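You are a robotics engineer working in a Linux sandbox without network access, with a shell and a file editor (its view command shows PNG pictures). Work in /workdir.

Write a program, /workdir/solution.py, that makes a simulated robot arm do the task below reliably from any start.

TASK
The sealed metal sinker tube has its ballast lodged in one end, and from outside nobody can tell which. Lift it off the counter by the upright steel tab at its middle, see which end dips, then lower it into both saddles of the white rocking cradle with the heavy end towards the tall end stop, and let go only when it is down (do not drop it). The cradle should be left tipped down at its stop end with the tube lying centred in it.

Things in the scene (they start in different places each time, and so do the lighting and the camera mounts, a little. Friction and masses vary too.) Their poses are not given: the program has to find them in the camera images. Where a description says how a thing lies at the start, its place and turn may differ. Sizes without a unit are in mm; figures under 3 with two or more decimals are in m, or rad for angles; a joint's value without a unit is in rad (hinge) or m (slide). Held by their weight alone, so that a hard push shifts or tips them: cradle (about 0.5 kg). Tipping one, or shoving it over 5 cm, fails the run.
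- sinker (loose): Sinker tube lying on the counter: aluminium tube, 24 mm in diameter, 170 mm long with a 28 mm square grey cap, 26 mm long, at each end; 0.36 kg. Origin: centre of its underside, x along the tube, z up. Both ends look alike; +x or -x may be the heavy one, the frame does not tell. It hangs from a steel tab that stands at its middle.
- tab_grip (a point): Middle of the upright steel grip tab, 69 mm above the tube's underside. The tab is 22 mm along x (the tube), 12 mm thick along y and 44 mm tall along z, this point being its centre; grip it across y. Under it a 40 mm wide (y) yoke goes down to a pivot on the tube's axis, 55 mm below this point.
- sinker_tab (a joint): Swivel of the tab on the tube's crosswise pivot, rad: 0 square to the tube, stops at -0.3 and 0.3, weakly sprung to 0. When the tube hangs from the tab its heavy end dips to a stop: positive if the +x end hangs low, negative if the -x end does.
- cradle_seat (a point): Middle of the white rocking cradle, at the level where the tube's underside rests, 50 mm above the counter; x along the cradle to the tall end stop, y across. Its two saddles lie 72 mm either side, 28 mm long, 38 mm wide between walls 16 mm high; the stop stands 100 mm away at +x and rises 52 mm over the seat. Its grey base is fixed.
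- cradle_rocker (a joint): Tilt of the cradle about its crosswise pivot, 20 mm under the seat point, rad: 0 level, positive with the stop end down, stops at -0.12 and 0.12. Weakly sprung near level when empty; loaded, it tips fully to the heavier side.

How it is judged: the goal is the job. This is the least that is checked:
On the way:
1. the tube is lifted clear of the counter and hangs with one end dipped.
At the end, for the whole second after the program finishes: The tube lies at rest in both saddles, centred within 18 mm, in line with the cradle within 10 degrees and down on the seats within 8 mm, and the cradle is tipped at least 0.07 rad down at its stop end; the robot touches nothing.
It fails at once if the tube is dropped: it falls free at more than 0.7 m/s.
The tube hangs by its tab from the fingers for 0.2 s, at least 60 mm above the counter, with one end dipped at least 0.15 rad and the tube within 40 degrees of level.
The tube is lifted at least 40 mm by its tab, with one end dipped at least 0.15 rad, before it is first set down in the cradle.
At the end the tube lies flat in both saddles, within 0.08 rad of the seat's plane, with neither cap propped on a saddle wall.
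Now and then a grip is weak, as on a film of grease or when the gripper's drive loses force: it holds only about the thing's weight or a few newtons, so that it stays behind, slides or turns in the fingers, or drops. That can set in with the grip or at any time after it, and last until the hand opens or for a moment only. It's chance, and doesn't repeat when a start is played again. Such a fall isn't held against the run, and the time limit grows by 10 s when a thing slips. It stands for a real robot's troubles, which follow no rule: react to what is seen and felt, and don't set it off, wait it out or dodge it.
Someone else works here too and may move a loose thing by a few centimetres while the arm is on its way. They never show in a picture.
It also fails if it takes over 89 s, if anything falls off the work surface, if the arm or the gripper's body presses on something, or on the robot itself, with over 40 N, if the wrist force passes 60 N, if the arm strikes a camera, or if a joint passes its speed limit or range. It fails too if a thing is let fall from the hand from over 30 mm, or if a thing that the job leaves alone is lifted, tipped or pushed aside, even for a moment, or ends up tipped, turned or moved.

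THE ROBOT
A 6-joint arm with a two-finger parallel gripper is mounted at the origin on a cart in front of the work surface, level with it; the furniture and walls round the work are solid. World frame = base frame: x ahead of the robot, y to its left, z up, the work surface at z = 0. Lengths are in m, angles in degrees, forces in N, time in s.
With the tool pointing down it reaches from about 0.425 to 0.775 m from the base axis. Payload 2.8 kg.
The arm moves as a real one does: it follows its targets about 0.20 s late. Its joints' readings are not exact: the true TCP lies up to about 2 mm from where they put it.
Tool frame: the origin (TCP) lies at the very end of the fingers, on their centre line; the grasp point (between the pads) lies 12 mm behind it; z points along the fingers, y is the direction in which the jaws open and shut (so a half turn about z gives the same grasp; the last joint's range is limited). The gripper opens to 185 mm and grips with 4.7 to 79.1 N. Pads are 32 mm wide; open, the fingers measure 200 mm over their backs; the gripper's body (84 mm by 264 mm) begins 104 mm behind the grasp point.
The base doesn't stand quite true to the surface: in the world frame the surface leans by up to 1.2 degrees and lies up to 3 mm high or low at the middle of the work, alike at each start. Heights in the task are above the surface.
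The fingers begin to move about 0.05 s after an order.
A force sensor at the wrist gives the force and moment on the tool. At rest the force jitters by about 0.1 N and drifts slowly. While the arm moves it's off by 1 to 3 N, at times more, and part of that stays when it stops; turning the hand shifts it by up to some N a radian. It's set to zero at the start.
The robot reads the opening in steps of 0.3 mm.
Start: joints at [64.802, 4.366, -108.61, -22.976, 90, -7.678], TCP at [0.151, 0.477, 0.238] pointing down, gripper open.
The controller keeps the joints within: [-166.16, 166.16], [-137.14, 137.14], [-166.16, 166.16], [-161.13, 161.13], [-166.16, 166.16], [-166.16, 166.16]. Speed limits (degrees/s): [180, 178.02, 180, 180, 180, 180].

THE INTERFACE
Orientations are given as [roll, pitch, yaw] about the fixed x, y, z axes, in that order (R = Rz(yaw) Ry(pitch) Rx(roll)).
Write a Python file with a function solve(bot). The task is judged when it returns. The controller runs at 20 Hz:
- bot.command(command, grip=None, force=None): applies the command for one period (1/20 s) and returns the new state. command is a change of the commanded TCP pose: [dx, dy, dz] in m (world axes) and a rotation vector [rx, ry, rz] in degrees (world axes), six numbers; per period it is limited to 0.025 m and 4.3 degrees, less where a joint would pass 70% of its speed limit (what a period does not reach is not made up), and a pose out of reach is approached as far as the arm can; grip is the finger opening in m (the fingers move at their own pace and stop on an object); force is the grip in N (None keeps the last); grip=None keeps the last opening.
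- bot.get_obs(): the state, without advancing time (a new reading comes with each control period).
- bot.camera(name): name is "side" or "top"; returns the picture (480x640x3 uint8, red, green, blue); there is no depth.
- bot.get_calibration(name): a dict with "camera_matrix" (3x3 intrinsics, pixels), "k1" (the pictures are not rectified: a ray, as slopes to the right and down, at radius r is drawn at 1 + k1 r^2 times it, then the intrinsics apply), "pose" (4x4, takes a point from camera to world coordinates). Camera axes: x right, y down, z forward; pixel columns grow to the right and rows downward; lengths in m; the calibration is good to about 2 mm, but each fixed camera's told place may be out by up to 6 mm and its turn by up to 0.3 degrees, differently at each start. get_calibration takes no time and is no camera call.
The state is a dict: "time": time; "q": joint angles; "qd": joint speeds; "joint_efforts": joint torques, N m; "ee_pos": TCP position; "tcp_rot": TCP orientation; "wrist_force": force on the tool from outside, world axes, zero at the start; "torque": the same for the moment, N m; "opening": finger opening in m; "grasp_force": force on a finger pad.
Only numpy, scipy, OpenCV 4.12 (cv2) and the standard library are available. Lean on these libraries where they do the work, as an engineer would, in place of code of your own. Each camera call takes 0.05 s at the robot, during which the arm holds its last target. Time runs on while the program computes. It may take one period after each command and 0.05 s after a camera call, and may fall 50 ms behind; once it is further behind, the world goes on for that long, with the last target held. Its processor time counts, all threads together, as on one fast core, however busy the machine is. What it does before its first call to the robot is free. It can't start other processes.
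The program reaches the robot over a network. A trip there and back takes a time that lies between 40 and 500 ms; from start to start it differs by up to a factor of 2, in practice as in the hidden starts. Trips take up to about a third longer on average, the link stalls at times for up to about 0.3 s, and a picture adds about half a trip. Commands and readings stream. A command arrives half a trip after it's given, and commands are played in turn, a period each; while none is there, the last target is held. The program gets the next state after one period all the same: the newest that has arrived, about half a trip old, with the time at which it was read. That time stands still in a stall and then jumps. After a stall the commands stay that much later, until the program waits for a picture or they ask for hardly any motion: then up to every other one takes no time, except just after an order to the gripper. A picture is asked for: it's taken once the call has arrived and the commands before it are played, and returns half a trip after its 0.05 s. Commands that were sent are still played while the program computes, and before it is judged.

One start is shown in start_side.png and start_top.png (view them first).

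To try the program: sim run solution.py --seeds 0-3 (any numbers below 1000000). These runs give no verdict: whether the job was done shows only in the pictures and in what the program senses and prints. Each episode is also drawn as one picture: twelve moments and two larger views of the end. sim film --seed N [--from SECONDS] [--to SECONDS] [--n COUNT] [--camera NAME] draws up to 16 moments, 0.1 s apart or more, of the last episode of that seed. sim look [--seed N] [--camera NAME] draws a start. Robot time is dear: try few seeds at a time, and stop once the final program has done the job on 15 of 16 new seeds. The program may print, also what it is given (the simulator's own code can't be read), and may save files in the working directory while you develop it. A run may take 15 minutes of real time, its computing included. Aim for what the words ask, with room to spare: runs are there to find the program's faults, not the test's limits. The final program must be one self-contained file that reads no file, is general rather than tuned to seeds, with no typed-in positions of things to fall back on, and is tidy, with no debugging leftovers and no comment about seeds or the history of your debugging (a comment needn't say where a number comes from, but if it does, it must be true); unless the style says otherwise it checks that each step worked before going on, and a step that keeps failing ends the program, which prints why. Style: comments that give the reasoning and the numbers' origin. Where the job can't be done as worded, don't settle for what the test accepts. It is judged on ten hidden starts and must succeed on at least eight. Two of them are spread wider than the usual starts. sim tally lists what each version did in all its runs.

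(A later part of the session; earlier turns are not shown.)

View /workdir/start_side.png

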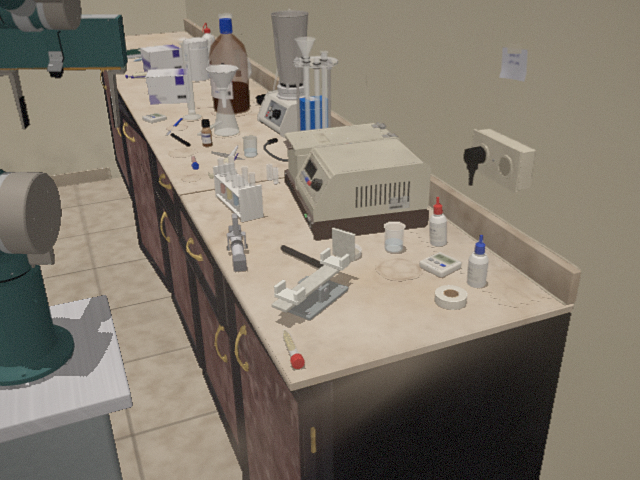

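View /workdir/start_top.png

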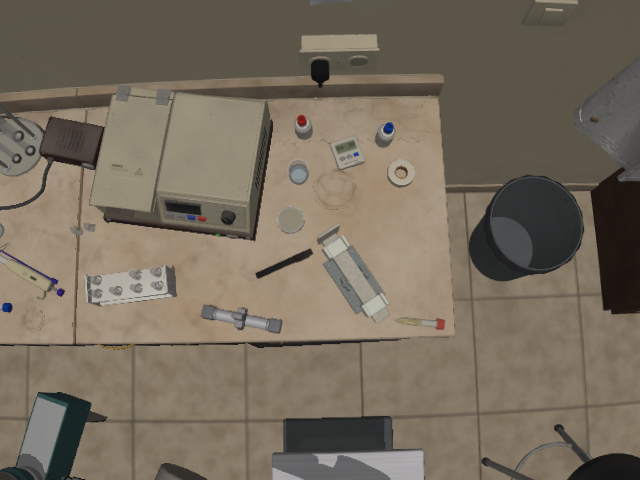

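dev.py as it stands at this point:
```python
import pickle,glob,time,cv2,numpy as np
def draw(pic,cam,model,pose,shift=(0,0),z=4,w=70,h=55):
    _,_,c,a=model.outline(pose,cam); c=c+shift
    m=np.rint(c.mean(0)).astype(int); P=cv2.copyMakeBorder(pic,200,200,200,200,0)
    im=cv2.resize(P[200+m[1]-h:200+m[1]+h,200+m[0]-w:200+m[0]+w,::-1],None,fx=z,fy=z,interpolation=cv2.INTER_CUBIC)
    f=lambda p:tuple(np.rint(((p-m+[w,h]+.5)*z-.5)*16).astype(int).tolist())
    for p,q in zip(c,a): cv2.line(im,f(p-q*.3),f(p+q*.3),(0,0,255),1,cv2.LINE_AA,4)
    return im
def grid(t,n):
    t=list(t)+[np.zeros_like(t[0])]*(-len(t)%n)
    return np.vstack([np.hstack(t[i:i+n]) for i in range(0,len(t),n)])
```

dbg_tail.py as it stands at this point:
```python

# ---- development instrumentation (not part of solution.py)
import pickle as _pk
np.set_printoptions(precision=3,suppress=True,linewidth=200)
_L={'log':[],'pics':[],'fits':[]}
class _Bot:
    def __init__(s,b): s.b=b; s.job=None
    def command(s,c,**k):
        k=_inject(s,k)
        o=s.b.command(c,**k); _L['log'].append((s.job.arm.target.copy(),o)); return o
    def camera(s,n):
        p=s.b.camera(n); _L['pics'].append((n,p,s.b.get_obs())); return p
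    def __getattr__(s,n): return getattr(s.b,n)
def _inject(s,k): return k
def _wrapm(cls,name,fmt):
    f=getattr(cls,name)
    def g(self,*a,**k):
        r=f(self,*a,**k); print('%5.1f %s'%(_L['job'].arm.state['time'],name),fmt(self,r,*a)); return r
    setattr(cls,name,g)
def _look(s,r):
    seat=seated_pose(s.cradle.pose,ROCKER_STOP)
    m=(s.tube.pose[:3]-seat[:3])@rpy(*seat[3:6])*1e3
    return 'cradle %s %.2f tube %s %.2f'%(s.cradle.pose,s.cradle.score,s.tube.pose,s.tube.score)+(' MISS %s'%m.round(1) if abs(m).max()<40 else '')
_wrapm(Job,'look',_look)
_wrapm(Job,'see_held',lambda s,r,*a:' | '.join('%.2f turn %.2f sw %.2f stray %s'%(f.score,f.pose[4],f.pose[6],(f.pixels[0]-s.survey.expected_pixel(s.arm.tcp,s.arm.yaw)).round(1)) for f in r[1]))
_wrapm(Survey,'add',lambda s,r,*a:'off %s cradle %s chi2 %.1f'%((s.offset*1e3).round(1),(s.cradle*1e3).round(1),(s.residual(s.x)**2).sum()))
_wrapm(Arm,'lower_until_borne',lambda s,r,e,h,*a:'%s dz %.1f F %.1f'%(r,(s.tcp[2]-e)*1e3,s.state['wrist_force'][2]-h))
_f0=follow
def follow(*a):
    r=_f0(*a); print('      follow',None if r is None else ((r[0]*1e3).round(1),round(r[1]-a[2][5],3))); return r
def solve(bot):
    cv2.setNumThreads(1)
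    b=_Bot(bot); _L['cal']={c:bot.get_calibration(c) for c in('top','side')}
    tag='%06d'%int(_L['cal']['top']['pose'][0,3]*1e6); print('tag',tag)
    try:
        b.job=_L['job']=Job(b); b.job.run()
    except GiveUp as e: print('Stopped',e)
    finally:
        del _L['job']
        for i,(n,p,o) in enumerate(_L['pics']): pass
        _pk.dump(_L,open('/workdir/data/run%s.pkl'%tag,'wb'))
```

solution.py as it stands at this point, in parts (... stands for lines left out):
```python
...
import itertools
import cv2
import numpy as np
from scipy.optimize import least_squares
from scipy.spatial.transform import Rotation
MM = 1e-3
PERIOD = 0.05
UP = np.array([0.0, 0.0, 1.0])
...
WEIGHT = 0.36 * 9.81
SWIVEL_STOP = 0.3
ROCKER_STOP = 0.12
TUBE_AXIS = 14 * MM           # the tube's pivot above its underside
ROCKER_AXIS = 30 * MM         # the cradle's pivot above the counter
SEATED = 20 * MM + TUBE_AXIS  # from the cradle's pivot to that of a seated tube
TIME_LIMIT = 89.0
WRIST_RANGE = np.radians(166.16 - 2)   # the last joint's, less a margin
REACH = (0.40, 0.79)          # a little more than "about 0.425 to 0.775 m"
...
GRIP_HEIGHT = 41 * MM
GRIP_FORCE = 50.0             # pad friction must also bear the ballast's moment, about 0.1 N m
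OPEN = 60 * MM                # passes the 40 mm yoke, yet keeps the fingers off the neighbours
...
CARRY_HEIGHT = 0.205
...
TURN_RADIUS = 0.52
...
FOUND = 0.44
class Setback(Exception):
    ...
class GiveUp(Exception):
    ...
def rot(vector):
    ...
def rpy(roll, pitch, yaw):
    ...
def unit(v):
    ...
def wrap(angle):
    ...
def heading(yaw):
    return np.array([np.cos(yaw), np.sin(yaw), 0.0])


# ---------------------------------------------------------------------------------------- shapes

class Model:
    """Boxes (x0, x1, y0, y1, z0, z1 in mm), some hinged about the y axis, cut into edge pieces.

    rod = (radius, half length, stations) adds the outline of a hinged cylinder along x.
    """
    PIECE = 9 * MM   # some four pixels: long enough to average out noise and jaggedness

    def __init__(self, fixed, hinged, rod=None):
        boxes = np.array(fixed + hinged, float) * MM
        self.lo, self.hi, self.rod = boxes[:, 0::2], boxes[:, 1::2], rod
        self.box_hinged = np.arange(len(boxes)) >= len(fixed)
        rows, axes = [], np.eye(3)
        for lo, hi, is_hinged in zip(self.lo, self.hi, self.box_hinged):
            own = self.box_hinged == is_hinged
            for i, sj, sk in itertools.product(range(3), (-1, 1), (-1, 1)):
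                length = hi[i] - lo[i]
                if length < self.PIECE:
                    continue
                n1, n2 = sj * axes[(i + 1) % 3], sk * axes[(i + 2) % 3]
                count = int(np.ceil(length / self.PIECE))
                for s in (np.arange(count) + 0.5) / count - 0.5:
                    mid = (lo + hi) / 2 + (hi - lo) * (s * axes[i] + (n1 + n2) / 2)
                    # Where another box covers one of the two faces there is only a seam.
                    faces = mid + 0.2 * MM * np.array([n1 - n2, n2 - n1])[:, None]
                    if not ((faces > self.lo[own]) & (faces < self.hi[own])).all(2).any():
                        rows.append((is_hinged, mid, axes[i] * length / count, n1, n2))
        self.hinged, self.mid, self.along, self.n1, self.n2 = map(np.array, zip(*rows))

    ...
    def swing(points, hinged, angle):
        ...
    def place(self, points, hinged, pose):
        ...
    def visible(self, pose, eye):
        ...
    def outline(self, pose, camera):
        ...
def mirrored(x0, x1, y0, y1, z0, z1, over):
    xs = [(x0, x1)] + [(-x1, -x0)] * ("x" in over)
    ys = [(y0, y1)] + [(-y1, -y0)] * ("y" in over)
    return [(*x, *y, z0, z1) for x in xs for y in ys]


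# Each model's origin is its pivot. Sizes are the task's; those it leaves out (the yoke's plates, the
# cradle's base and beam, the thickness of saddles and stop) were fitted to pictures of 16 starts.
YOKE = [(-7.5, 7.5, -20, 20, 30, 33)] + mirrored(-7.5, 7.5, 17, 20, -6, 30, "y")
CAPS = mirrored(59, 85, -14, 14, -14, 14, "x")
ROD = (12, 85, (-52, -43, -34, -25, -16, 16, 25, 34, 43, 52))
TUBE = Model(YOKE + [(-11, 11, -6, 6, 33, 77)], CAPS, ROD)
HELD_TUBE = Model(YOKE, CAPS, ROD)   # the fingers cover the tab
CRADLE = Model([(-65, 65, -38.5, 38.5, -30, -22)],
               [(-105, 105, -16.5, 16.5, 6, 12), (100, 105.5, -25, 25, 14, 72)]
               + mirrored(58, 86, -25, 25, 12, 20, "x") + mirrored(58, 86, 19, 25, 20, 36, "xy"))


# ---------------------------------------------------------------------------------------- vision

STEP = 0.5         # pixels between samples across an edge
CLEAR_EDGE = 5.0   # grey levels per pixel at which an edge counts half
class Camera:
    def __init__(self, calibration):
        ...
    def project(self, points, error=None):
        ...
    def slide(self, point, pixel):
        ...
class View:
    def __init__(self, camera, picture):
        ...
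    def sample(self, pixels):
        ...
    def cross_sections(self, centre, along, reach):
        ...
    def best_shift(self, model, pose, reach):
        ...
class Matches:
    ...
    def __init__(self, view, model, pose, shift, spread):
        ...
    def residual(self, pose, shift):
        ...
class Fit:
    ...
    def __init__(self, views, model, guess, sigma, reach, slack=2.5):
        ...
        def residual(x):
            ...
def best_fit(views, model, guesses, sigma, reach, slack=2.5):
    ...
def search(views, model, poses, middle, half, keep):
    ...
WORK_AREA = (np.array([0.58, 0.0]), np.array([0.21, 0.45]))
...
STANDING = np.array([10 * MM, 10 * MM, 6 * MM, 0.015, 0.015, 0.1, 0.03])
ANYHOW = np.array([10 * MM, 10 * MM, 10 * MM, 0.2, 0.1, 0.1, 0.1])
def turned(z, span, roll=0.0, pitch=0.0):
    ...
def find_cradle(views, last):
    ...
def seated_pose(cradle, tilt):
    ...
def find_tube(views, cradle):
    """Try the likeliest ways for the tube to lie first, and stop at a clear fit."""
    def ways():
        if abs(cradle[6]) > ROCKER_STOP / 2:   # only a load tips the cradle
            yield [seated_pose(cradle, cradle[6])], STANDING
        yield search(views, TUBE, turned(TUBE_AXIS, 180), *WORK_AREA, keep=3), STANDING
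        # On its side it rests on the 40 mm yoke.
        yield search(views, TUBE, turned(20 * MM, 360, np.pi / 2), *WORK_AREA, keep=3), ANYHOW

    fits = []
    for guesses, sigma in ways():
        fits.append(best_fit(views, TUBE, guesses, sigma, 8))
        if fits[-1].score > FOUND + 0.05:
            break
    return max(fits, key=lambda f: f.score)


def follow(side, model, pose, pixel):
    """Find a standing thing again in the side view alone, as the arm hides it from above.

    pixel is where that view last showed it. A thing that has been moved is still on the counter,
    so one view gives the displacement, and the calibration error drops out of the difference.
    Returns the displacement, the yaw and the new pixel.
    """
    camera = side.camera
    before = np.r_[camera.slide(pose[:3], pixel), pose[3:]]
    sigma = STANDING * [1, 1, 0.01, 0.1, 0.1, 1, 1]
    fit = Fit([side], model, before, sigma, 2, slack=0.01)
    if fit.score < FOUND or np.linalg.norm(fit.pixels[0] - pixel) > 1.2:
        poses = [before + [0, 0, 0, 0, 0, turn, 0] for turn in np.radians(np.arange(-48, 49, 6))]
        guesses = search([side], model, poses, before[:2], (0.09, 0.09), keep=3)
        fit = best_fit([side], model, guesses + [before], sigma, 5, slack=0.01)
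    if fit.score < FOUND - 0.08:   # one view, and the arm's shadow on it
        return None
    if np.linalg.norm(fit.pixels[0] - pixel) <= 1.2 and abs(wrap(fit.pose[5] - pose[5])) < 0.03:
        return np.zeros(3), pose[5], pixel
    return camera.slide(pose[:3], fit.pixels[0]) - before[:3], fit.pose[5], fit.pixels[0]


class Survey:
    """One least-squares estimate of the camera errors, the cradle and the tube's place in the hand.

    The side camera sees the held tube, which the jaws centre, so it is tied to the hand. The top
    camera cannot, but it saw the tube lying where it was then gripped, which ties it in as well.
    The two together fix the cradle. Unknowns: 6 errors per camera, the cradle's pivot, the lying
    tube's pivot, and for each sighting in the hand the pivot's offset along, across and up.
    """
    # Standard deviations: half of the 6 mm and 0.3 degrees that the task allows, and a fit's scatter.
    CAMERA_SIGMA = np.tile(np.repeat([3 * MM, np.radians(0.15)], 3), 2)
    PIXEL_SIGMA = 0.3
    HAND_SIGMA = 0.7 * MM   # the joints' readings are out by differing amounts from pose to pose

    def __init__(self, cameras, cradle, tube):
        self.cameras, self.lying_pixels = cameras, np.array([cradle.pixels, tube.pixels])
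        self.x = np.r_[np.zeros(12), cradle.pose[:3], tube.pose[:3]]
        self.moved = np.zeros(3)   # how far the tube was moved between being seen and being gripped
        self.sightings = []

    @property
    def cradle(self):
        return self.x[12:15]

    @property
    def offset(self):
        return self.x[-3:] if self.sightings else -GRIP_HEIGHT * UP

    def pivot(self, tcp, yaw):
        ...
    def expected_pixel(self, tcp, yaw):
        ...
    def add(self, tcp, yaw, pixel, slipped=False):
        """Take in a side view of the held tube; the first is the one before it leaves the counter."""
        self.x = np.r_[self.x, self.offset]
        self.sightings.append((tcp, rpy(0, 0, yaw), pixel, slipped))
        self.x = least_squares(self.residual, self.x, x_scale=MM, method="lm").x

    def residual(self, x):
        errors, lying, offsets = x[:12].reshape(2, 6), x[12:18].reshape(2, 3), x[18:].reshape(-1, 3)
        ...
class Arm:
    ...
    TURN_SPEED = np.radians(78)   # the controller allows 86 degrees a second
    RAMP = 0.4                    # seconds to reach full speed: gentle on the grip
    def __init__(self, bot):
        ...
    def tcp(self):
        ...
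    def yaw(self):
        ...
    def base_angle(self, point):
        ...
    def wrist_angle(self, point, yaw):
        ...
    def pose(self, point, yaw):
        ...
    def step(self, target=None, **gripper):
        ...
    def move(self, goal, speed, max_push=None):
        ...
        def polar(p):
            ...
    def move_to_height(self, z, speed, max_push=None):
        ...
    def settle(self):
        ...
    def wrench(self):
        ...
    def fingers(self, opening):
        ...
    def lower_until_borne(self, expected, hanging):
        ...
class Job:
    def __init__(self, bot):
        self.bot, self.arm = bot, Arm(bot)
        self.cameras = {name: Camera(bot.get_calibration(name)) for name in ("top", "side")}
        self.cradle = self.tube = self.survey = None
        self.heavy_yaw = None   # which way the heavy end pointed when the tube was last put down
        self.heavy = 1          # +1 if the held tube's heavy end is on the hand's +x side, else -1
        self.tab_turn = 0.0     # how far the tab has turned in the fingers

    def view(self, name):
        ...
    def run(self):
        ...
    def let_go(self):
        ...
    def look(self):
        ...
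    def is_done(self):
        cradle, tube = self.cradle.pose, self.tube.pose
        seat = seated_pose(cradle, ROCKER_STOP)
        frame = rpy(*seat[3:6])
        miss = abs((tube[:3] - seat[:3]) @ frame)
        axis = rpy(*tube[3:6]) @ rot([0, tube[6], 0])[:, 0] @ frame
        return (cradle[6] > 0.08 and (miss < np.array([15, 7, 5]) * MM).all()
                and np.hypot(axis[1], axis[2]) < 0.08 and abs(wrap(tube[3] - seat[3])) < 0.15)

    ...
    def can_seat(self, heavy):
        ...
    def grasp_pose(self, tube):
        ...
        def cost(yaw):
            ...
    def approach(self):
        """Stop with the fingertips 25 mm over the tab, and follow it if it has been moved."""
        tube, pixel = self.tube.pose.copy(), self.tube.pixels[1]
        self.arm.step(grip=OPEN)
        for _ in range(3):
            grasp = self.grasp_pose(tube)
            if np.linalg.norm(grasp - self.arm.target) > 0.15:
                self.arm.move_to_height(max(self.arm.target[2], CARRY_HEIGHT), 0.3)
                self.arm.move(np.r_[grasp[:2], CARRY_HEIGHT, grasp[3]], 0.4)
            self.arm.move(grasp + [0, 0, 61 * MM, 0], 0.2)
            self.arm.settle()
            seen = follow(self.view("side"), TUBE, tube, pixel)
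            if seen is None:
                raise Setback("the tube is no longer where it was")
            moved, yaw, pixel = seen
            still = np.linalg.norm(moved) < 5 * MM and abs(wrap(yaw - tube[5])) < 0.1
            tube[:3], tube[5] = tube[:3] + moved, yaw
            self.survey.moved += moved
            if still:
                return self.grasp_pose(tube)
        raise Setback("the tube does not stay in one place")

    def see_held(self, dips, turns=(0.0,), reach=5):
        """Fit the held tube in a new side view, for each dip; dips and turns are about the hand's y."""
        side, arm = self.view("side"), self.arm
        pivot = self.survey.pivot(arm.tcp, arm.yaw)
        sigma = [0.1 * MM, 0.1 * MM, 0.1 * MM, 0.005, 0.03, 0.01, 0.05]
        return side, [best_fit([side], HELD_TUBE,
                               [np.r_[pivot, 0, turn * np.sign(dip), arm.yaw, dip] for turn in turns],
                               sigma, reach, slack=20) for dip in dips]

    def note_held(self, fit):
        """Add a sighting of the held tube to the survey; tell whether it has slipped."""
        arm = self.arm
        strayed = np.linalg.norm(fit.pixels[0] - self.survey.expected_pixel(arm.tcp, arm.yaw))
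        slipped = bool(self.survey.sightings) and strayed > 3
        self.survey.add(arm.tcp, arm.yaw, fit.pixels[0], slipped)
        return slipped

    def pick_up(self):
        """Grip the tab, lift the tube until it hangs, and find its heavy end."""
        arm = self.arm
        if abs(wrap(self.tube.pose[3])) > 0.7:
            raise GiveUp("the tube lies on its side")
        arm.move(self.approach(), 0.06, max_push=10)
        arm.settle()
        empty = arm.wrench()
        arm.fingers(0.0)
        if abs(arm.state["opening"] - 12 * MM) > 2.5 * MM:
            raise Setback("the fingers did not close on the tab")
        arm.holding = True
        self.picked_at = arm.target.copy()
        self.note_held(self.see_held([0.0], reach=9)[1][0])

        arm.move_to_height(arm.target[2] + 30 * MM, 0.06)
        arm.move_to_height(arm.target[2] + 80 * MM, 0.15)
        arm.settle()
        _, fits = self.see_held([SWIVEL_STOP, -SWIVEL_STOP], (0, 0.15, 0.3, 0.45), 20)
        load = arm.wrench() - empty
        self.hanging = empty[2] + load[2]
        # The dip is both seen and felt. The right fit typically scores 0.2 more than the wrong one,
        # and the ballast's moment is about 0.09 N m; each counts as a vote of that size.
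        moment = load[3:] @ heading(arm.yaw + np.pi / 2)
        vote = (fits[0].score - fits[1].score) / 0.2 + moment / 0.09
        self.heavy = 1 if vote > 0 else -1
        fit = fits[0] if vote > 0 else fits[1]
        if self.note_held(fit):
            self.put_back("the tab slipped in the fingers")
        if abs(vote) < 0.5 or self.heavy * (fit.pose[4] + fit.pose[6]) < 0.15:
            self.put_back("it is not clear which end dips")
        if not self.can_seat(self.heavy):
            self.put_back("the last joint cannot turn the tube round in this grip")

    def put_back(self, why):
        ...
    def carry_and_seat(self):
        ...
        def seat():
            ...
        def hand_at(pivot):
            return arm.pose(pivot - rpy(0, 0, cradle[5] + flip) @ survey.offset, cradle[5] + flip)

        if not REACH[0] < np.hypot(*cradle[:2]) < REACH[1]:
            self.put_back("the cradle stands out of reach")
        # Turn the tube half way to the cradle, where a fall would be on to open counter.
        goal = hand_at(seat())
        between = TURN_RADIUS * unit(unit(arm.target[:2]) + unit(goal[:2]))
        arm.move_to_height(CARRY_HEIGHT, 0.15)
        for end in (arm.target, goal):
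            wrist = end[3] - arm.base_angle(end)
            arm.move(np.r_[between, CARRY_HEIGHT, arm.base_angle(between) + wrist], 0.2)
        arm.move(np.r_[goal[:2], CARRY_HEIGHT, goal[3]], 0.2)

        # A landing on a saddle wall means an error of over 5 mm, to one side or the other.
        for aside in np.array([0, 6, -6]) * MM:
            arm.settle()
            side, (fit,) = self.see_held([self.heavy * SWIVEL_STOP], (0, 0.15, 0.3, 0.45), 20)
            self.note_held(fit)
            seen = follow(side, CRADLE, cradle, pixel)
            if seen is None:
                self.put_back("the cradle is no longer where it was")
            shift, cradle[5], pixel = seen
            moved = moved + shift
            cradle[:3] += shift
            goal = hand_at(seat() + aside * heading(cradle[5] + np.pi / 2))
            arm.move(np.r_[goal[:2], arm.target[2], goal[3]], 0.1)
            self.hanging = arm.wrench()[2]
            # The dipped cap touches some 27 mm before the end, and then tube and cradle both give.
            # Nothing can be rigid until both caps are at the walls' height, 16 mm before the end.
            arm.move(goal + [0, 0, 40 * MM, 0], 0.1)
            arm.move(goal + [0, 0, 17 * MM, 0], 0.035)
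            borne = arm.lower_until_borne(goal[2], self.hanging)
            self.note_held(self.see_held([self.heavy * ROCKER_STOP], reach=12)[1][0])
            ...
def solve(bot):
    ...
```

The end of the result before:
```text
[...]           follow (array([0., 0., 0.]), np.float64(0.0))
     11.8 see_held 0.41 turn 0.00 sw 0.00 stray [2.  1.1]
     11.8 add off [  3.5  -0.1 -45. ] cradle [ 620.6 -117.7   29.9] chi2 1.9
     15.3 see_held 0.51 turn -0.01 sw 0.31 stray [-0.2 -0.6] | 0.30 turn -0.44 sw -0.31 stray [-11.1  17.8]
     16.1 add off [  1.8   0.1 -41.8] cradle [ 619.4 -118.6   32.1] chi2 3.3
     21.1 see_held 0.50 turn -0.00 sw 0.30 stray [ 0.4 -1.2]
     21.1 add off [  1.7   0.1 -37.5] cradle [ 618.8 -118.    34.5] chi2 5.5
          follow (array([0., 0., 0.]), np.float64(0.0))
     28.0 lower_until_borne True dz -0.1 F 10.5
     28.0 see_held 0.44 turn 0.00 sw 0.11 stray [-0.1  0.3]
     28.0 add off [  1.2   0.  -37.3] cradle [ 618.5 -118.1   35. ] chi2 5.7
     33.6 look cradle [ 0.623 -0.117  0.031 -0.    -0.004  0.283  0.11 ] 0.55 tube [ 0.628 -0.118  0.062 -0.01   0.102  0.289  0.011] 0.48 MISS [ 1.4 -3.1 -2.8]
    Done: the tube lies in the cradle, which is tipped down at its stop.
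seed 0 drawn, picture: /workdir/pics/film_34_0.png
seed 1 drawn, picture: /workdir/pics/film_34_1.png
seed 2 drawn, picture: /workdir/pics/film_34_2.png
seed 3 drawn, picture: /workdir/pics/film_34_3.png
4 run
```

```bash
cd /workdir; cat > t4.py <<'E'
from solution import *; from dev import *
import sys
np.set_printoptions(precision=3,suppress=True,linewidth=200)
out=[]
for tag,idx in (('292513',(2,3,4,8,9,14)),('292362',(3,4,5,6,7,8)),('293494',(4,5,6,7,8,9))):
    L=pickle.load(open(f'data/run{tag}.pkl','rb'))
    for i in idx:
        n,p,o=L['pics'][i]; cam=Camera(L['cal'][n])
        if o['opening']<.02: keep=o['ee_pos']-[0,0,.04]
        elif i==2: keep=o['ee_pos']-[0,0,.1]
        m=np.rint(cam.project(keep)).astype(int)
        out.append(cv2.resize(p[m[1]-45:m[1]+45,m[0]-45:m[0]+45,::-1],None,fx=3.6,fy=3.6,interpolation=cv2.INTER_CUBIC))
cv2.imwrite('pics/z.png',grid(out,6))
E
python3 t4.py
```

View /workdir/pics/z.png

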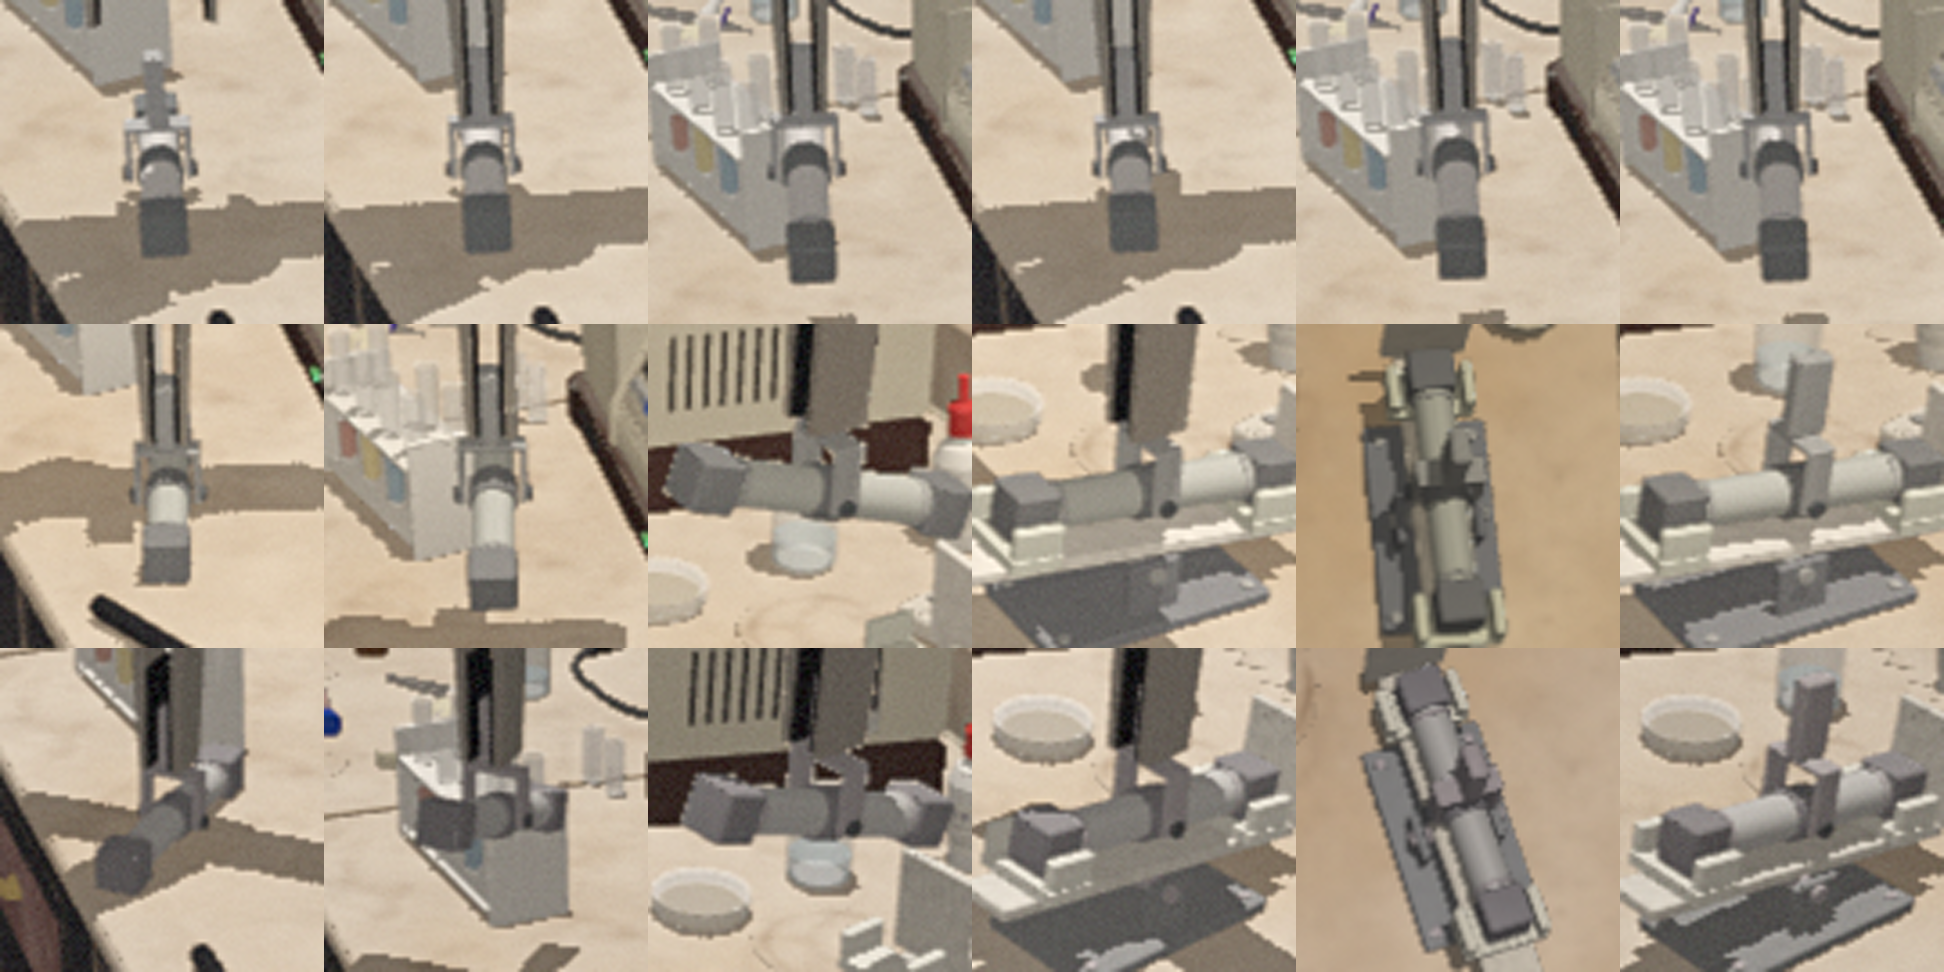

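```bash
cd /workdir; cat > t5.py <<'E'
from solution import *; from dev import *
import sys
np.set_printoptions(precision=2,suppress=True,linewidth=200)
out=[]
for tag in ('292362','278162','293494'):
    L=pickle.load(open(f'data/run{tag}.pkl','rb')); C=[Camera(L['cal'][n]) for n in('top','side')]
    V0=[View(c,L['pics'][i][1]) for c,i in zip(C,(0,1))]; V=[View(c,L['pics'][i][1]) for c,i in zip(C,(-2,-1))]
    c0=find_cradle(V0,None); c=find_cradle(V,c0); t=find_tube(V,c.pose)
    s=Survey(C,c,t); s.x=least_squares(s.residual,s.x,x_scale=MM,method='lm').x
    seat=seated_pose(np.r_[s.cradle,c.pose[3:]],.12)
    print((s.x[15:18]-seat[:3])@rpy(*seat[3:6])*1e3, np.degrees(t.pose[5]-c.pose[5]), np.ravel(c.pixels)-np.ravel(c0.pixels))
    for k in (0,1):
        for m,f in((CRADLE,c),(TUBE,t)): out.append(draw(L['pics'][k-2][1],C[k],m,f.pose,f.pixels[k]-C[k].project(f.pose[:3]),z=4,w=60))
cv2.imwrite('pics/z.png',grid(out,4))
E
python3 t5.py
```

View /workdir/pics/z.png

```text
[3.34 0.21 0.25] 0.2781461389447586 [-0.05  0.14 -0.19  0.07]
[ 1.96 -1.19  0.49] 0.29777900661329243 [-0.1   0.09 -0.08 -0.15]
[ 1.2  -1.52 -0.19] 0.30473865633737585 [ 0.    0.05 -0.12  0.01]
```

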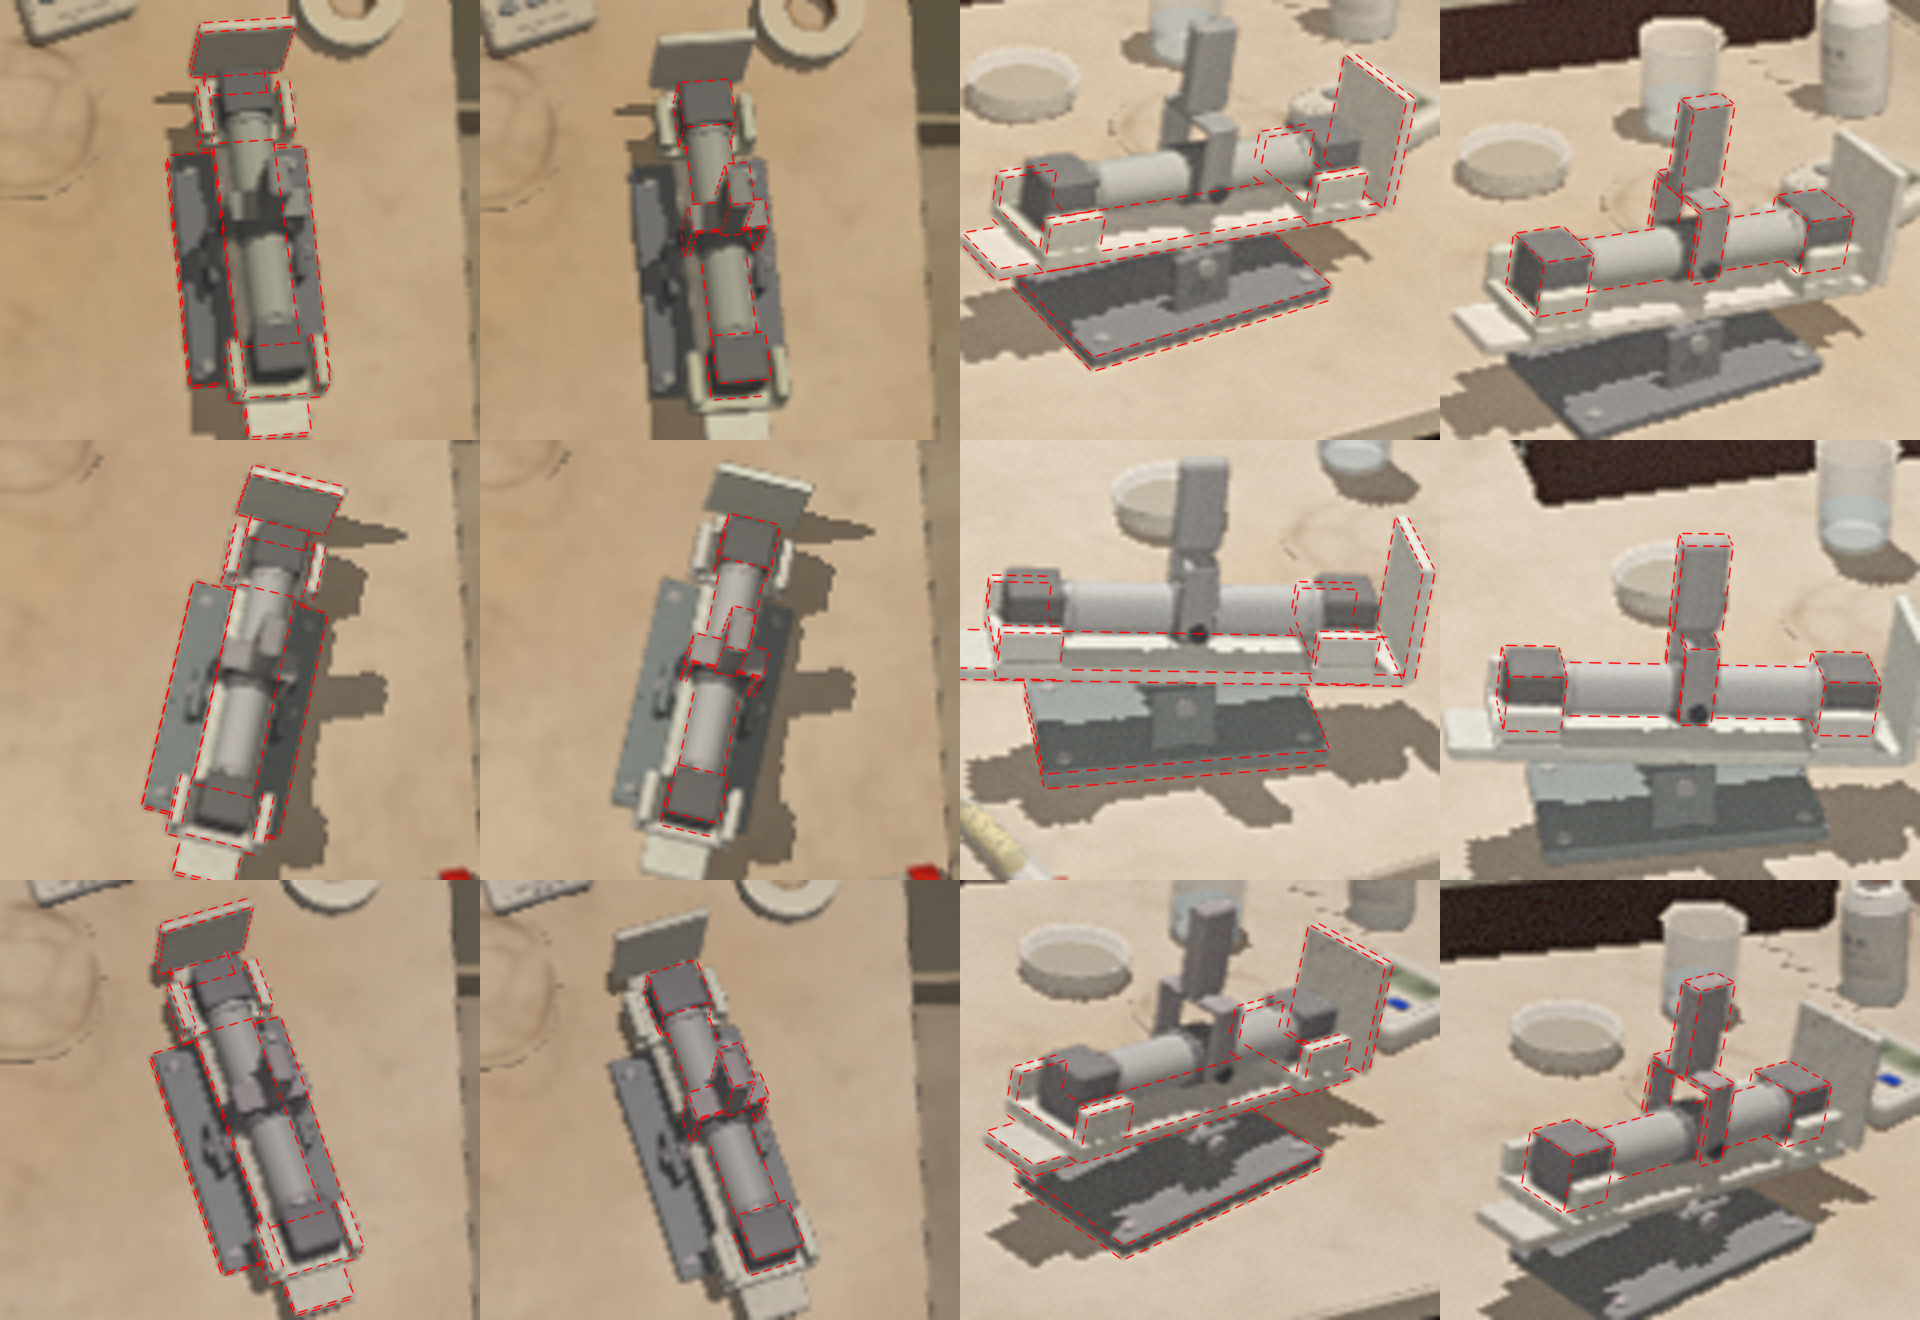

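```bash
cd /workdir; cat > ed.py <<'E'
def sub(*pairs,f='solution.py'):
    s=open(f).read()
    for a,b in zip(pairs[::2],pairs[1::2]):
        assert s.count(a)==1,(s.count(a),a)
        s=s.replace(a,b)
    open(f,'w').write(s)
E
python3 - <<'E'
from ed import sub
sub('''    rod = (radius, half length, stations) adds the outline of a hinged cylinder along x.
''','''    rod = (radius, half length, stations) adds the outline of a hinged cylinder along x.
    screens are boxes of other things, which only hide edges.
''',
'''rod=None):
        boxes = np.array(fixed + hinged, float) * MM''','''rod=None, screens=()):
        boxes = np.array([*hinged, *fixed, *screens], float) * MM''',
'''np.arange(len(boxes)) >= len(fixed)''','''np.arange(len(boxes)) < len(hinged)''',
'''zip(self.lo, self.hi, self.box_hinged):''','''zip(self.lo, self.hi, self.box_hinged[:len(hinged + fixed)]):''',
'''YOKE = [(-7.5, 7.5, -20, 20, 30, 33)] + mirrored(-7.5, 7.5, 17, 20, -6, 30, "y")''',
'''TAB = [(-11, 11, -6, 6, 33, 77), (-7.5, 7.5, -20, 20, 30, 33)] + mirrored(-7.5, 7.5, 17, 20, -6, 30, "y")''',
'''TUBE = Model(YOKE + [(-11, 11, -6, 6, 33, 77)], CAPS, ROD)
HELD_TUBE = Model(YOKE, CAPS, ROD)   # the fingers cover the tab
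''','''TUBE = Model(TAB, CAPS, ROD)
HELD_TUBE = Model(TAB, CAPS, ROD, screens=mirrored(-16, 16, 6.4, 14, 41, 150, "y"))   # the fingers
SEATED_TUBE = Model(TAB, CAPS, ROD, screens=mirrored(58, 86, 19, 25, -14, 2, "xy"))   # saddle walls
''',
'''yield [seated_pose(cradle, cradle[6])], STANDING
        yield search(views, TUBE, turned(TUBE_AXIS''','''yield SEATED_TUBE, [seated_pose(cradle, cradle[6])], STANDING
        yield TUBE, search(views, TUBE, turned(TUBE_AXIS''',
'''yield search(views, TUBE, turned(20''','''yield TUBE, search(views, TUBE, turned(20''',
'''    for guesses, sigma in ways():
        fits.append(best_fit(views, TUBE,''','''    for model, guesses, sigma in ways():
        fits.append(best_fit(views, model,''',
'''        self.sightings = []

''','''        self.sightings = []
        self.solve()

''',
'''    @property
    def offset''','''    @property
    def tube(self):
        return self.x[15:18]

    @property
    def offset''',
'''pixel, slipped))
        self.x =''','''pixel, slipped))
        self.solve()

    def solve(self):
        self.x =''',
'''        cradle, tube = self.cradle.pose, self.tube.pose
        seat =''','''        cradle = np.r_[self.survey.cradle, self.cradle.pose[3:]]
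        tube = np.r_[self.survey.tube, self.tube.pose[3:]]
        seat =''',
'''        self.tab_turn = 0.0     # how far the tab has turned in the fingers
''','',
'''            if still:
                return self.grasp_pose(tube)
''','''            if still:
                return self.grasp_pose(tube), pixel
''')
s=open('solution.py').read()
a=s.index('    def see_held'); b=s.index('    def note_held')
s=s[:a]+'''    def fit_held(self, side, dip, pivot, reach, turns=(0.0,)):
        """Fit the held tube, dipped by dip about the hand's y and with its tab turned the same way."""
        guesses = [np.r_[pivot, 0, turn * np.sign(dip), self.arm.yaw, dip] for turn in turns]
        sigma = [0.1 * MM, 0.1 * MM, 0.1 * MM, 0.005, 0.03, 0.01, 0.05]
        return best_fit([side], HELD_TUBE, guesses, sigma, reach, slack=20)

    def see_held(self, side, dip):
        """Fit the held tube where it should be, unless it fits clearly better as having slipped.

        Seen end on, the outline also half fits when slid along itself; hence the margin.
        """
        side_camera = self.cameras["side"]
        pivot = self.survey.pivot(self.arm.tcp, self.arm.yaw)
        pivot = side_camera.slide(pivot, self.survey.expected_pixel(self.arm.tcp, self.arm.yaw))
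        firm = self.fit_held(side, dip, pivot, 3)
        slipped = self.fit_held(side, dip, pivot, 20, turns=(0, 0.15, 0.3, 0.45))
        return slipped if slipped.score > firm.score + 0.08 else firm

'''+s[b:]
open('solution.py','w').write(s)
sub('''        arm.move(self.approach(), 0.06, max_push=10)''','''        grasp, pixel = self.approach()
        arm.move(grasp, 0.06, max_push=10)''',
'''        self.note_held(self.see_held([0.0], reach=9)[1][0])
''','''        lying = self.cameras["side"].slide(grasp[:3] - GRIP_HEIGHT * UP, pixel)
        self.note_held(self.fit_held(self.view("side"), 0.0, lying, 4))
''',
'''        _, fits = self.see_held([SWIVEL_STOP, -SWIVEL_STOP], (0, 0.15, 0.3, 0.45), 20)
''','''        side = self.view("side")
        fits = [self.see_held(side, dip) for dip in (SWIVEL_STOP, -SWIVEL_STOP)]
''',
'''            side, (fit,) = self.see_held([self.heavy * SWIVEL_STOP], (0, 0.15, 0.3, 0.45), 20)
            self.note_held(fit)
''','''            side = self.view("side")
            self.note_held(self.see_held(side, self.heavy * SWIVEL_STOP))
''',
'''self.see_held([self.heavy * ROCKER_STOP], reach=12)[1][0])''','''self.see_held(self.view("side"), self.heavy * ROCKER_STOP))''')
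sub('''seat=seated_pose(s.cradle.pose,ROCKER_STOP)
    m=(s.tube.pose[:3]-''','''seat=seated_pose(np.r_[s.survey.cradle,s.cradle.pose[3:]],ROCKER_STOP)
    m=(s.survey.tube-''','for f in r[1]))','for f in [r]))',f='dbg_tail.py')
E
cat solution.py dbg_tail.py > dbg.py; sim run dbg.py --seeds 0,4,5,6,7,8,9,11 2>&1 | grep -v drawn
```

```text
seed 0: ran (63.83 s, 3.17 s of it while the program computed)
  peaks (forces smoothed over 0.04 s; joint_speed as a share of its limit): {'wrist_N': 10.83, 'joint_speed': 0.43}
  printed:
    tag 292513
      0.0 look cradle [ 0.61  -0.122  0.03  -0.    -0.01   6.188 -0.024] 0.69 tube [ 0.477  0.199  0.012 -0.006 -0.002  1.27  -0.004] 0.59
          follow (array([0., 0., 0.]), np.float64(0.0))
      9.7 add off [  2.4   0.  -44.4] cradle [ 610.5 -123.9   28.9] chi2 1.5
     13.2 see_held 0.53 turn 0.00 sw 0.32 stray [ 0.2 -3.6]
     13.2 see_held 0.58 turn 0.01 sw -0.27 stray [0.2 0.1]
     14.2 add off [  2.9  -0.  -45.4] cradle [ 610.6 -123.6   28.2] chi2 1.7
     19.9 lower_until_borne True dz -0.4 F 13.8
    At 20 s: the last joint cannot turn the tube round in this grip; it has been set down for a new grip.
     24.5 look cradle [ 0.61  -0.122  0.031 -0.    -0.013  6.188 -0.021] 0.69 tube [ 0.478  0.2    0.011 -0.007 -0.005  1.268  0.   ] 0.57
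          follow (array([0., 0., 0.]), np.float64(0.0))
     35.9 add off [ -2.9  -0.  -43.3] cradle [ 610.8 -123.7   28.9] chi2 1.3
     39.4 see_held 0.59 turn -0.01 sw 0.28 stray [ 0.2 -0. ]
     39.4 see_held 0.53 turn -0.00 sw -0.32 stray [-0.  -3.6]
     40.4 add off [ -3.2   0.1 -43.8] cradle [ 610.7 -123.5   28.6] chi2 1.5
     46.6 see_held 0.50 turn 0.04 sw 0.28 stray [ 0.8 -1.5]
     46.6 add off [ -1.2   0.2 -40.9] cradle [ 610.1 -124.9   30.3] chi2 3.1
          follow (array([0., 0., 0.]), np.float64(0.0))
     53.9 lower_until_borne True dz 0.8 F 12.7
     53.9 see_held 0.44 turn 0.02 sw 0.09 stray [-0.1 -0. ]
     53.9 add off [ -1.4   0.1 -40.9] cradle [ 610.1 -124.9   30.2] chi2 3.2
     59.6 look cradle [ 0.611 -0.121  0.03  -0.007 -0.015  6.189  0.119] 0.55 tube [ 0.616 -0.123  0.061 -0.006  0.088  6.176  0.008] 0.48 MISS [ 1.9 -0.8  0.4]
    Done: the tube lies in the cradle, which is tipped down at its stop.
seed 4: ran (37.24 s, 1.05 s of it while the program computed)
  peaks (forces smoothed over 0.04 s; joint_speed as a share of its limit): {'wrist_N': 13.18, 'joint_speed': 0.43}
  printed:
    tag 294607
      0.0 look cradle [ 0.559 -0.119  0.027  0.001 -0.01   0.128 -0.027] 0.65 tube [0.502 0.199 0.01  0.007 0.008 2.789 0.005] 0.59
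          follow (array([0., 0., 0.]), np.float64(0.0))
     10.2 add off [  1.7  -0.  -44.1] cradle [ 559.4 -120.8   26.1] chi2 2.5
     13.5 see_held 0.28 turn -0.00 sw 0.29 stray [0.5 0.4]
     13.5 see_held 0.53 turn -0.00 sw -0.31 stray [ 0.3 -0.7]
     14.5 add off [  2.    0.  -42.7] cradle [ 559.2 -121.    27.2] chi2 3.2
     20.4 see_held 0.57 turn 0.00 sw -0.34 stray [-3.7  0.5]
     20.4 add off [  9.2  -0.  -42. ] cradle [ 559.5 -121.2   27.1] chi2 3.3
          follow (array([0., 0., 0.]), np.float64(0.0))
     27.6 lower_until_borne True dz 1.2 F 16.5
     27.6 see_held 0.43 turn 0.03 sw -0.14 stray [0.1 0.2]
     27.6 add off [  9.4   0.  -41.8] cradle [ 559.4 -121.    27.5] chi2 3.5
     34.4 look cradle [ 0.56  -0.117  0.026 -0.001 -0.013  0.127  0.112] 0.57 tube [ 0.565 -0.118  0.058 -0.016  0.094  0.121  0.013] 0.50 MISS [ 1.1 -1.5  0.7]
    Done: the tube lies in the cradle, which is tipped down at its stop.
seed 5: ran (37.99 s, 1.78 s of it while the program computed)
  peaks (forces smoothed over 0.04 s; joint_speed as a share of its limit): {'wrist_N': 17.12, 'joint_speed': 0.42}
  printed:
    tag 268538
      0.0 look cradle [ 0.496 -0.035  0.029  0.01  -0.01   5.742 -0.03 ] 0.68 tube [ 0.477  0.236  0.014 -0.013 -0.003  1.348  0.002] 0.62
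          follow (array([0., 0., 0.]), np.float64(0.0))
     11.0 add off [ -1.3   0.1 -40.6] cradle [497.7 -36.1  31.3] chi2 4.0
     14.7 see_held 0.46 turn 0.02 sw 0.28 stray [0.2 1.2]
     14.7 see_held 0.59 turn 0.00 sw -0.28 stray [-0.3  0.3]
     15.8 add off [ -0.2   0.1 -42.6] cradle [498.4 -35.3  29.7] chi2 4.8
     21.4 see_held 0.61 turn 0.01 sw -0.30 stray [-0.6 -0.4]
     21.4 add off [  0.7  -0.  -41.4] cradle [498.7 -34.6  30.2] chi2 5.4
          follow (array([0., 0., 0.]), np.float64(0.0))
     29.1 lower_until_borne True dz 1.4 F 19.2
     29.1 see_held 0.61 turn 0.01 sw -0.11 stray [ 0.2 -0. ]
     29.1 add off [  0.5  -0.  -41.4] cradle [498.6 -34.6  30.2] chi2 5.5
     34.8 look cradle [ 0.496 -0.035  0.03   0.01  -0.016  5.74   0.113] 0.63 tube [ 0.501 -0.035  0.065  0.014  0.081  5.738  0.02 ] 0.60 MISS [ 2.2  3.  -0.3]
    Done: the tube lies in the cradle, which is tipped down at its stop.
seed 6: ran (38.48 s, 2.77 s of it while the program computed)
  peaks (forces smoothed over 0.04 s; joint_speed as a share of its limit): {'wrist_N': 7.57, 'joint_speed': 0.43}
  printed:
    tag 276301
      0.0 look cradle [ 0.667 -0.086  0.034 -0.004 -0.009  0.219 -0.025] 0.64 tube [ 0.583  0.08   0.015  0.004 -0.005  0.304 -0.   ] 0.56
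          follow (array([0., 0., 0.]), np.float64(0.0))
     10.5 add off [ -1.   -0.  -38.1] cradle [666.3 -89.   37.3] chi2 0.1
     13.9 see_held 0.33 turn 0.01 sw 0.26 stray [ 0.1 -0.3]
     13.9 see_held 0.47 turn 0.01 sw -0.31 stray [0.1 0.3]
     14.6 add off [ -0.3  -0.  -40. ] cradle [667.1 -88.7  35.9] chi2 0.6
     21.3 see_held 0.50 turn -0.02 sw -0.29 stray [-0.1 -1. ]
     21.3 add off [ -0.5  -0.3 -37.7] cradle [666.9 -88.9  37. ] chi2 3.1
          follow (array([0., 0., 0.]), np.float64(0.0))
     28.2 lower_until_borne True dz -0.4 F 10.8
     28.2 see_held 0.45 turn -0.02 sw -0.09 stray [ 0.1 -0. ]
     28.2 add off [ -0.6  -0.1 -37.7] cradle [666.9 -88.9  36.9] chi2 3.2
     34.9 look cradle [ 0.668 -0.085  0.035 -0.003 -0.008  0.219  0.11 ] 0.54 tube [ 0.673 -0.086  0.067 -0.011  0.099  0.229  0.016] 0.48 MISS [ 1.5 -0.3 -0.8]
    Done: the tube lies in the cradle, which is tipped down at its stop.
seed 7: ran (34.64 s, 0.95 s of it while the program computed)
  peaks (forces smoothed over 0.04 s; joint_speed as a share of its limit): {'wrist_N': 8.99, 'joint_speed': 0.41}
  printed:
    tag 293736
      0.0 look cradle [ 0.584 -0.015  0.03  -0.    -0.009  0.361 -0.025] 0.66 tube [ 0.45   0.171  0.012 -0.003  0.006  2.018  0.017] 0.56
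          follow (array([0., 0., 0.]), np.float64(0.0))
      9.6 add off [  1.4  -0.  -40.6] cradle [584.1 -16.7  31.5] chi2 1.3
     13.1 see_held 0.26 turn -0.00 sw 0.31 stray [0.1 0.1]
     13.1 see_held 0.49 turn -0.01 sw -0.32 stray [-0.1 -0.2]
     13.8 add off [  1.4  -0.  -40.1] cradle [584.1 -16.8  31.8] chi2 1.4
     18.8 see_held 0.43 turn -0.03 sw -0.29 stray [-2.9  0.4]
     18.8 add off [  5.4   0.  -40.6] cradle [585.7 -19.8  32. ] chi2 3.1
          follow (array([0., 0., 0.]), np.float64(0.0))
     25.7 lower_until_borne True dz -0.9 F 12.7
     25.7 see_held 0.43 turn 0.01 sw -0.12 stray [-0.1 -0.1]
     25.7 add off [  5.5  -0.  -40.6] cradle [585.8 -19.9  31.8] chi2 3.2
     32.2 look cradle [ 0.584 -0.014  0.03  -0.002 -0.008  0.359  0.11 ] 0.58 tube [ 0.59  -0.014  0.063 -0.009  0.094  0.369  0.009] 0.51 MISS [ 1.1 -1.6  0.5]
    Done: the tube lies in the cradle, which is tipped down at its stop.
seed 8: ran (40.3 s, 1.92 s of it while the program computed)
  peaks (forces smoothed over 0.04 s; joint_speed as a share of its limit): {'wrist_N': 8.91, 'joint_speed': 0.43}; upsets: ['sinker was moved 16 mm at 5.3 s']
  printed:
    tag 267544
      0.0 look cradle [ 0.626 -0.037  0.03   0.013 -0.011  5.815 -0.022] 0.65 tube [ 0.483  0.25   0.007  0.005 -0.005  0.225 -0.001] 0.62
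          follow (array([ 8.7, 13.4,  0. ]), np.float64(0.01))
          follow (array([0., 0., 0.]), np.float64(0.0))
     12.9 add off [  0.4   0.  -43.3] cradle [627.3 -36.6  27.5] chi2 0.3
     16.1 see_held 0.35 turn 0.00 sw 0.27 stray [ 0.2 -0.9]
     16.1 see_held 0.55 turn 0.01 sw -0.31 stray [ 0.3 -0.6]
     17.0 add off [  0.5  -0.  -42.4] cradle [627.  -36.6  28.1] chi2 0.7
     23.8 see_held 0.52 turn -0.00 sw -0.31 stray [ 1.3 -0.9]
     23.8 add off [ -0.8  -0.1 -39.7] cradle [625.7 -36.5  29.8] chi2 1.7
          follow (array([0., 0., 0.]), np.float64(0.0))
     31.7 lower_until_borne True dz -1.3 F 12.3
     31.7 see_held 0.48 turn 0.00 sw -0.10 stray [-0.2  0.5]
     31.7 add off [ -0.6   0.  -39.7] cradle [625.8 -36.4  30.4] chi2 2.5
     37.4 look cradle [ 0.626 -0.036  0.031  0.002 -0.014  5.81   0.112] 0.58 tube [ 0.629 -0.043  0.063  0.012  0.084  5.798  0.017] 0.57 MISS [ 1.  -3.3 -0.1]
    Done: the tube lies in the cradle, which is tipped down at its stop.
seed 9: ran (64.69 s, 2.48 s of it while the program computed)
  peaks (forces smoothed over 0.04 s; joint_speed as a share of its limit): {'wrist_N': 10.88, 'joint_speed': 0.43}; upsets: ['sinker was moved 22 mm at 5.7 s']
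  printed:
    tag 266185
      0.0 look cradle [ 0.659 -0.148  0.031  0.007 -0.008  5.718 -0.024] 0.67 tube [ 0.622  0.067  0.013 -0.014  0.004  1.787 -0.001] 0.54
          follow (array([-18.9, -12.3,   0. ]), np.float64(-0.007))
          follow (array([0., 0., 0.]), np.float64(0.0))
     13.0 add off [  1.1   0.  -39.6] cradle [ 657.9 -150.3   31.6] chi2 4.2
     16.2 see_held 0.24 turn -0.03 sw 0.28 stray [ 0.1 -0.5]
     16.2 see_held 0.49 turn -0.02 sw -0.30 stray [-0.1 -0.4]
     17.1 add off [  1.   -0.  -39.4] cradle [ 658.  -150.3   31.7] chi2 4.3
     22.8 lower_until_borne True dz -0.5 F 13.6
    At 23 s: the last joint cannot turn the tube round in this grip; it has been set down for a new grip.
     28.2 look cradle [ 0.658 -0.148  0.031  0.009 -0.011  5.717 -0.02 ] 0.68 tube [ 0.605  0.056  0.013 -0.012  0.004  1.781  0.005] 0.53
          follow (array([0., 0., 0.]), np.float64(0.0))
     38.7 add off [ -1.8  -0.  -40.1] cradle [ 657.  -150.5   32.2] chi2 4.1
     42.1 see_held 0.49 turn 0.02 sw 0.30 stray [ 0.1 -0.2]
     42.1 see_held 0.24 turn 0.03 sw -0.28 stray [-0.1 -0.2]
     43.0 add off [ -2.1  -0.  -39.4] cradle [ 656.8 -150.8   32.7] chi2 4.2
     48.8 see_held 0.51 turn 0.01 sw 0.32 stray [-3.6 -1. ]
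     48.8 add off [ -8.2   0.  -38.3] cradle [ 656.9 -151.1   32.8] chi2 4.3
          follow (array([0., 0., 0.]), np.float64(0.0))
     55.9 lower_until_borne True dz 1.2 F 13.9
     55.9 see_held 0.49 turn 0.01 sw 0.10 stray [-0.2 -0.1]
     55.9 add off [ -8.4   0.  -38.4] cradle [ 656.9 -151.2   32.7] chi2 4.4
     62.0 look cradle [ 0.658 -0.147  0.031  0.007 -0.013  5.714  0.116] 0.62 tube [ 0.665 -0.148  0.062  0.027  0.085  5.722  0.023] 0.55 MISS [ 2.   4.5 -0.4]
    Done: the tube lies in the cradle, which is tipped down at its stop.
seed 11: ran (36.03 s, 1.28 s of it while the program computed)
  peaks (forces smoothed over 0.04 s; joint_speed as a share of its limit): {'wrist_N': 8.43, 'joint_speed': 0.42}
  printed:
    tag 269926
      0.0 look cradle [ 0.592 -0.022  0.032 -0.009  0.001  0.544 -0.029] 0.59 tube [ 0.49   0.275  0.012 -0.006 -0.003 -0.041 -0.01 ] 0.53
          follow (array([0., 0., 0.]), np.float64(0.0))
     10.0 add off [ -0.6  -0.1 -38.2] cradle [591.1 -23.3  34.6] chi2 3.2
     13.6 see_held 0.53 turn -0.01 sw 0.29 stray [-0.   0.2]
     13.6 see_held 0.25 turn 0.00 sw -0.33 stray [-0.9  0.4]
     14.7 add off [ -0.6  -0.  -39.2] cradle [591.3 -23.2  33.9] chi2 3.4
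     20.2 see_held 0.47 turn 0.01 sw 0.29 stray [-0.6 -0.9]
     20.2 add off [  2.3   0.1 -38.1] cradle [593.9 -23.5  34.1] chi2 4.9
          follow (array([0., 0., 0.]), np.float64(0.0))
     27.7 lower_until_borne True dz 0.2 F 11.9
     27.7 see_held 0.43 turn -0.01 sw 0.12 stray [ 0.3 -0.1]
     27.7 add off [  2.2  -0.  -37.9] cradle [593.6 -23.4  34.2] chi2 5.2
     33.2 look cradle [ 0.592 -0.022  0.033 -0.01  -0.005  0.542  0.113] 0.51 tube [ 0.599 -0.017  0.065 -0.016  0.103  0.556  0.015] 0.50 MISS [ 3.1 -0.2 -0.8]
    Done: the tube lies in the cradle, which is tipped down at its stop.
8 run
```

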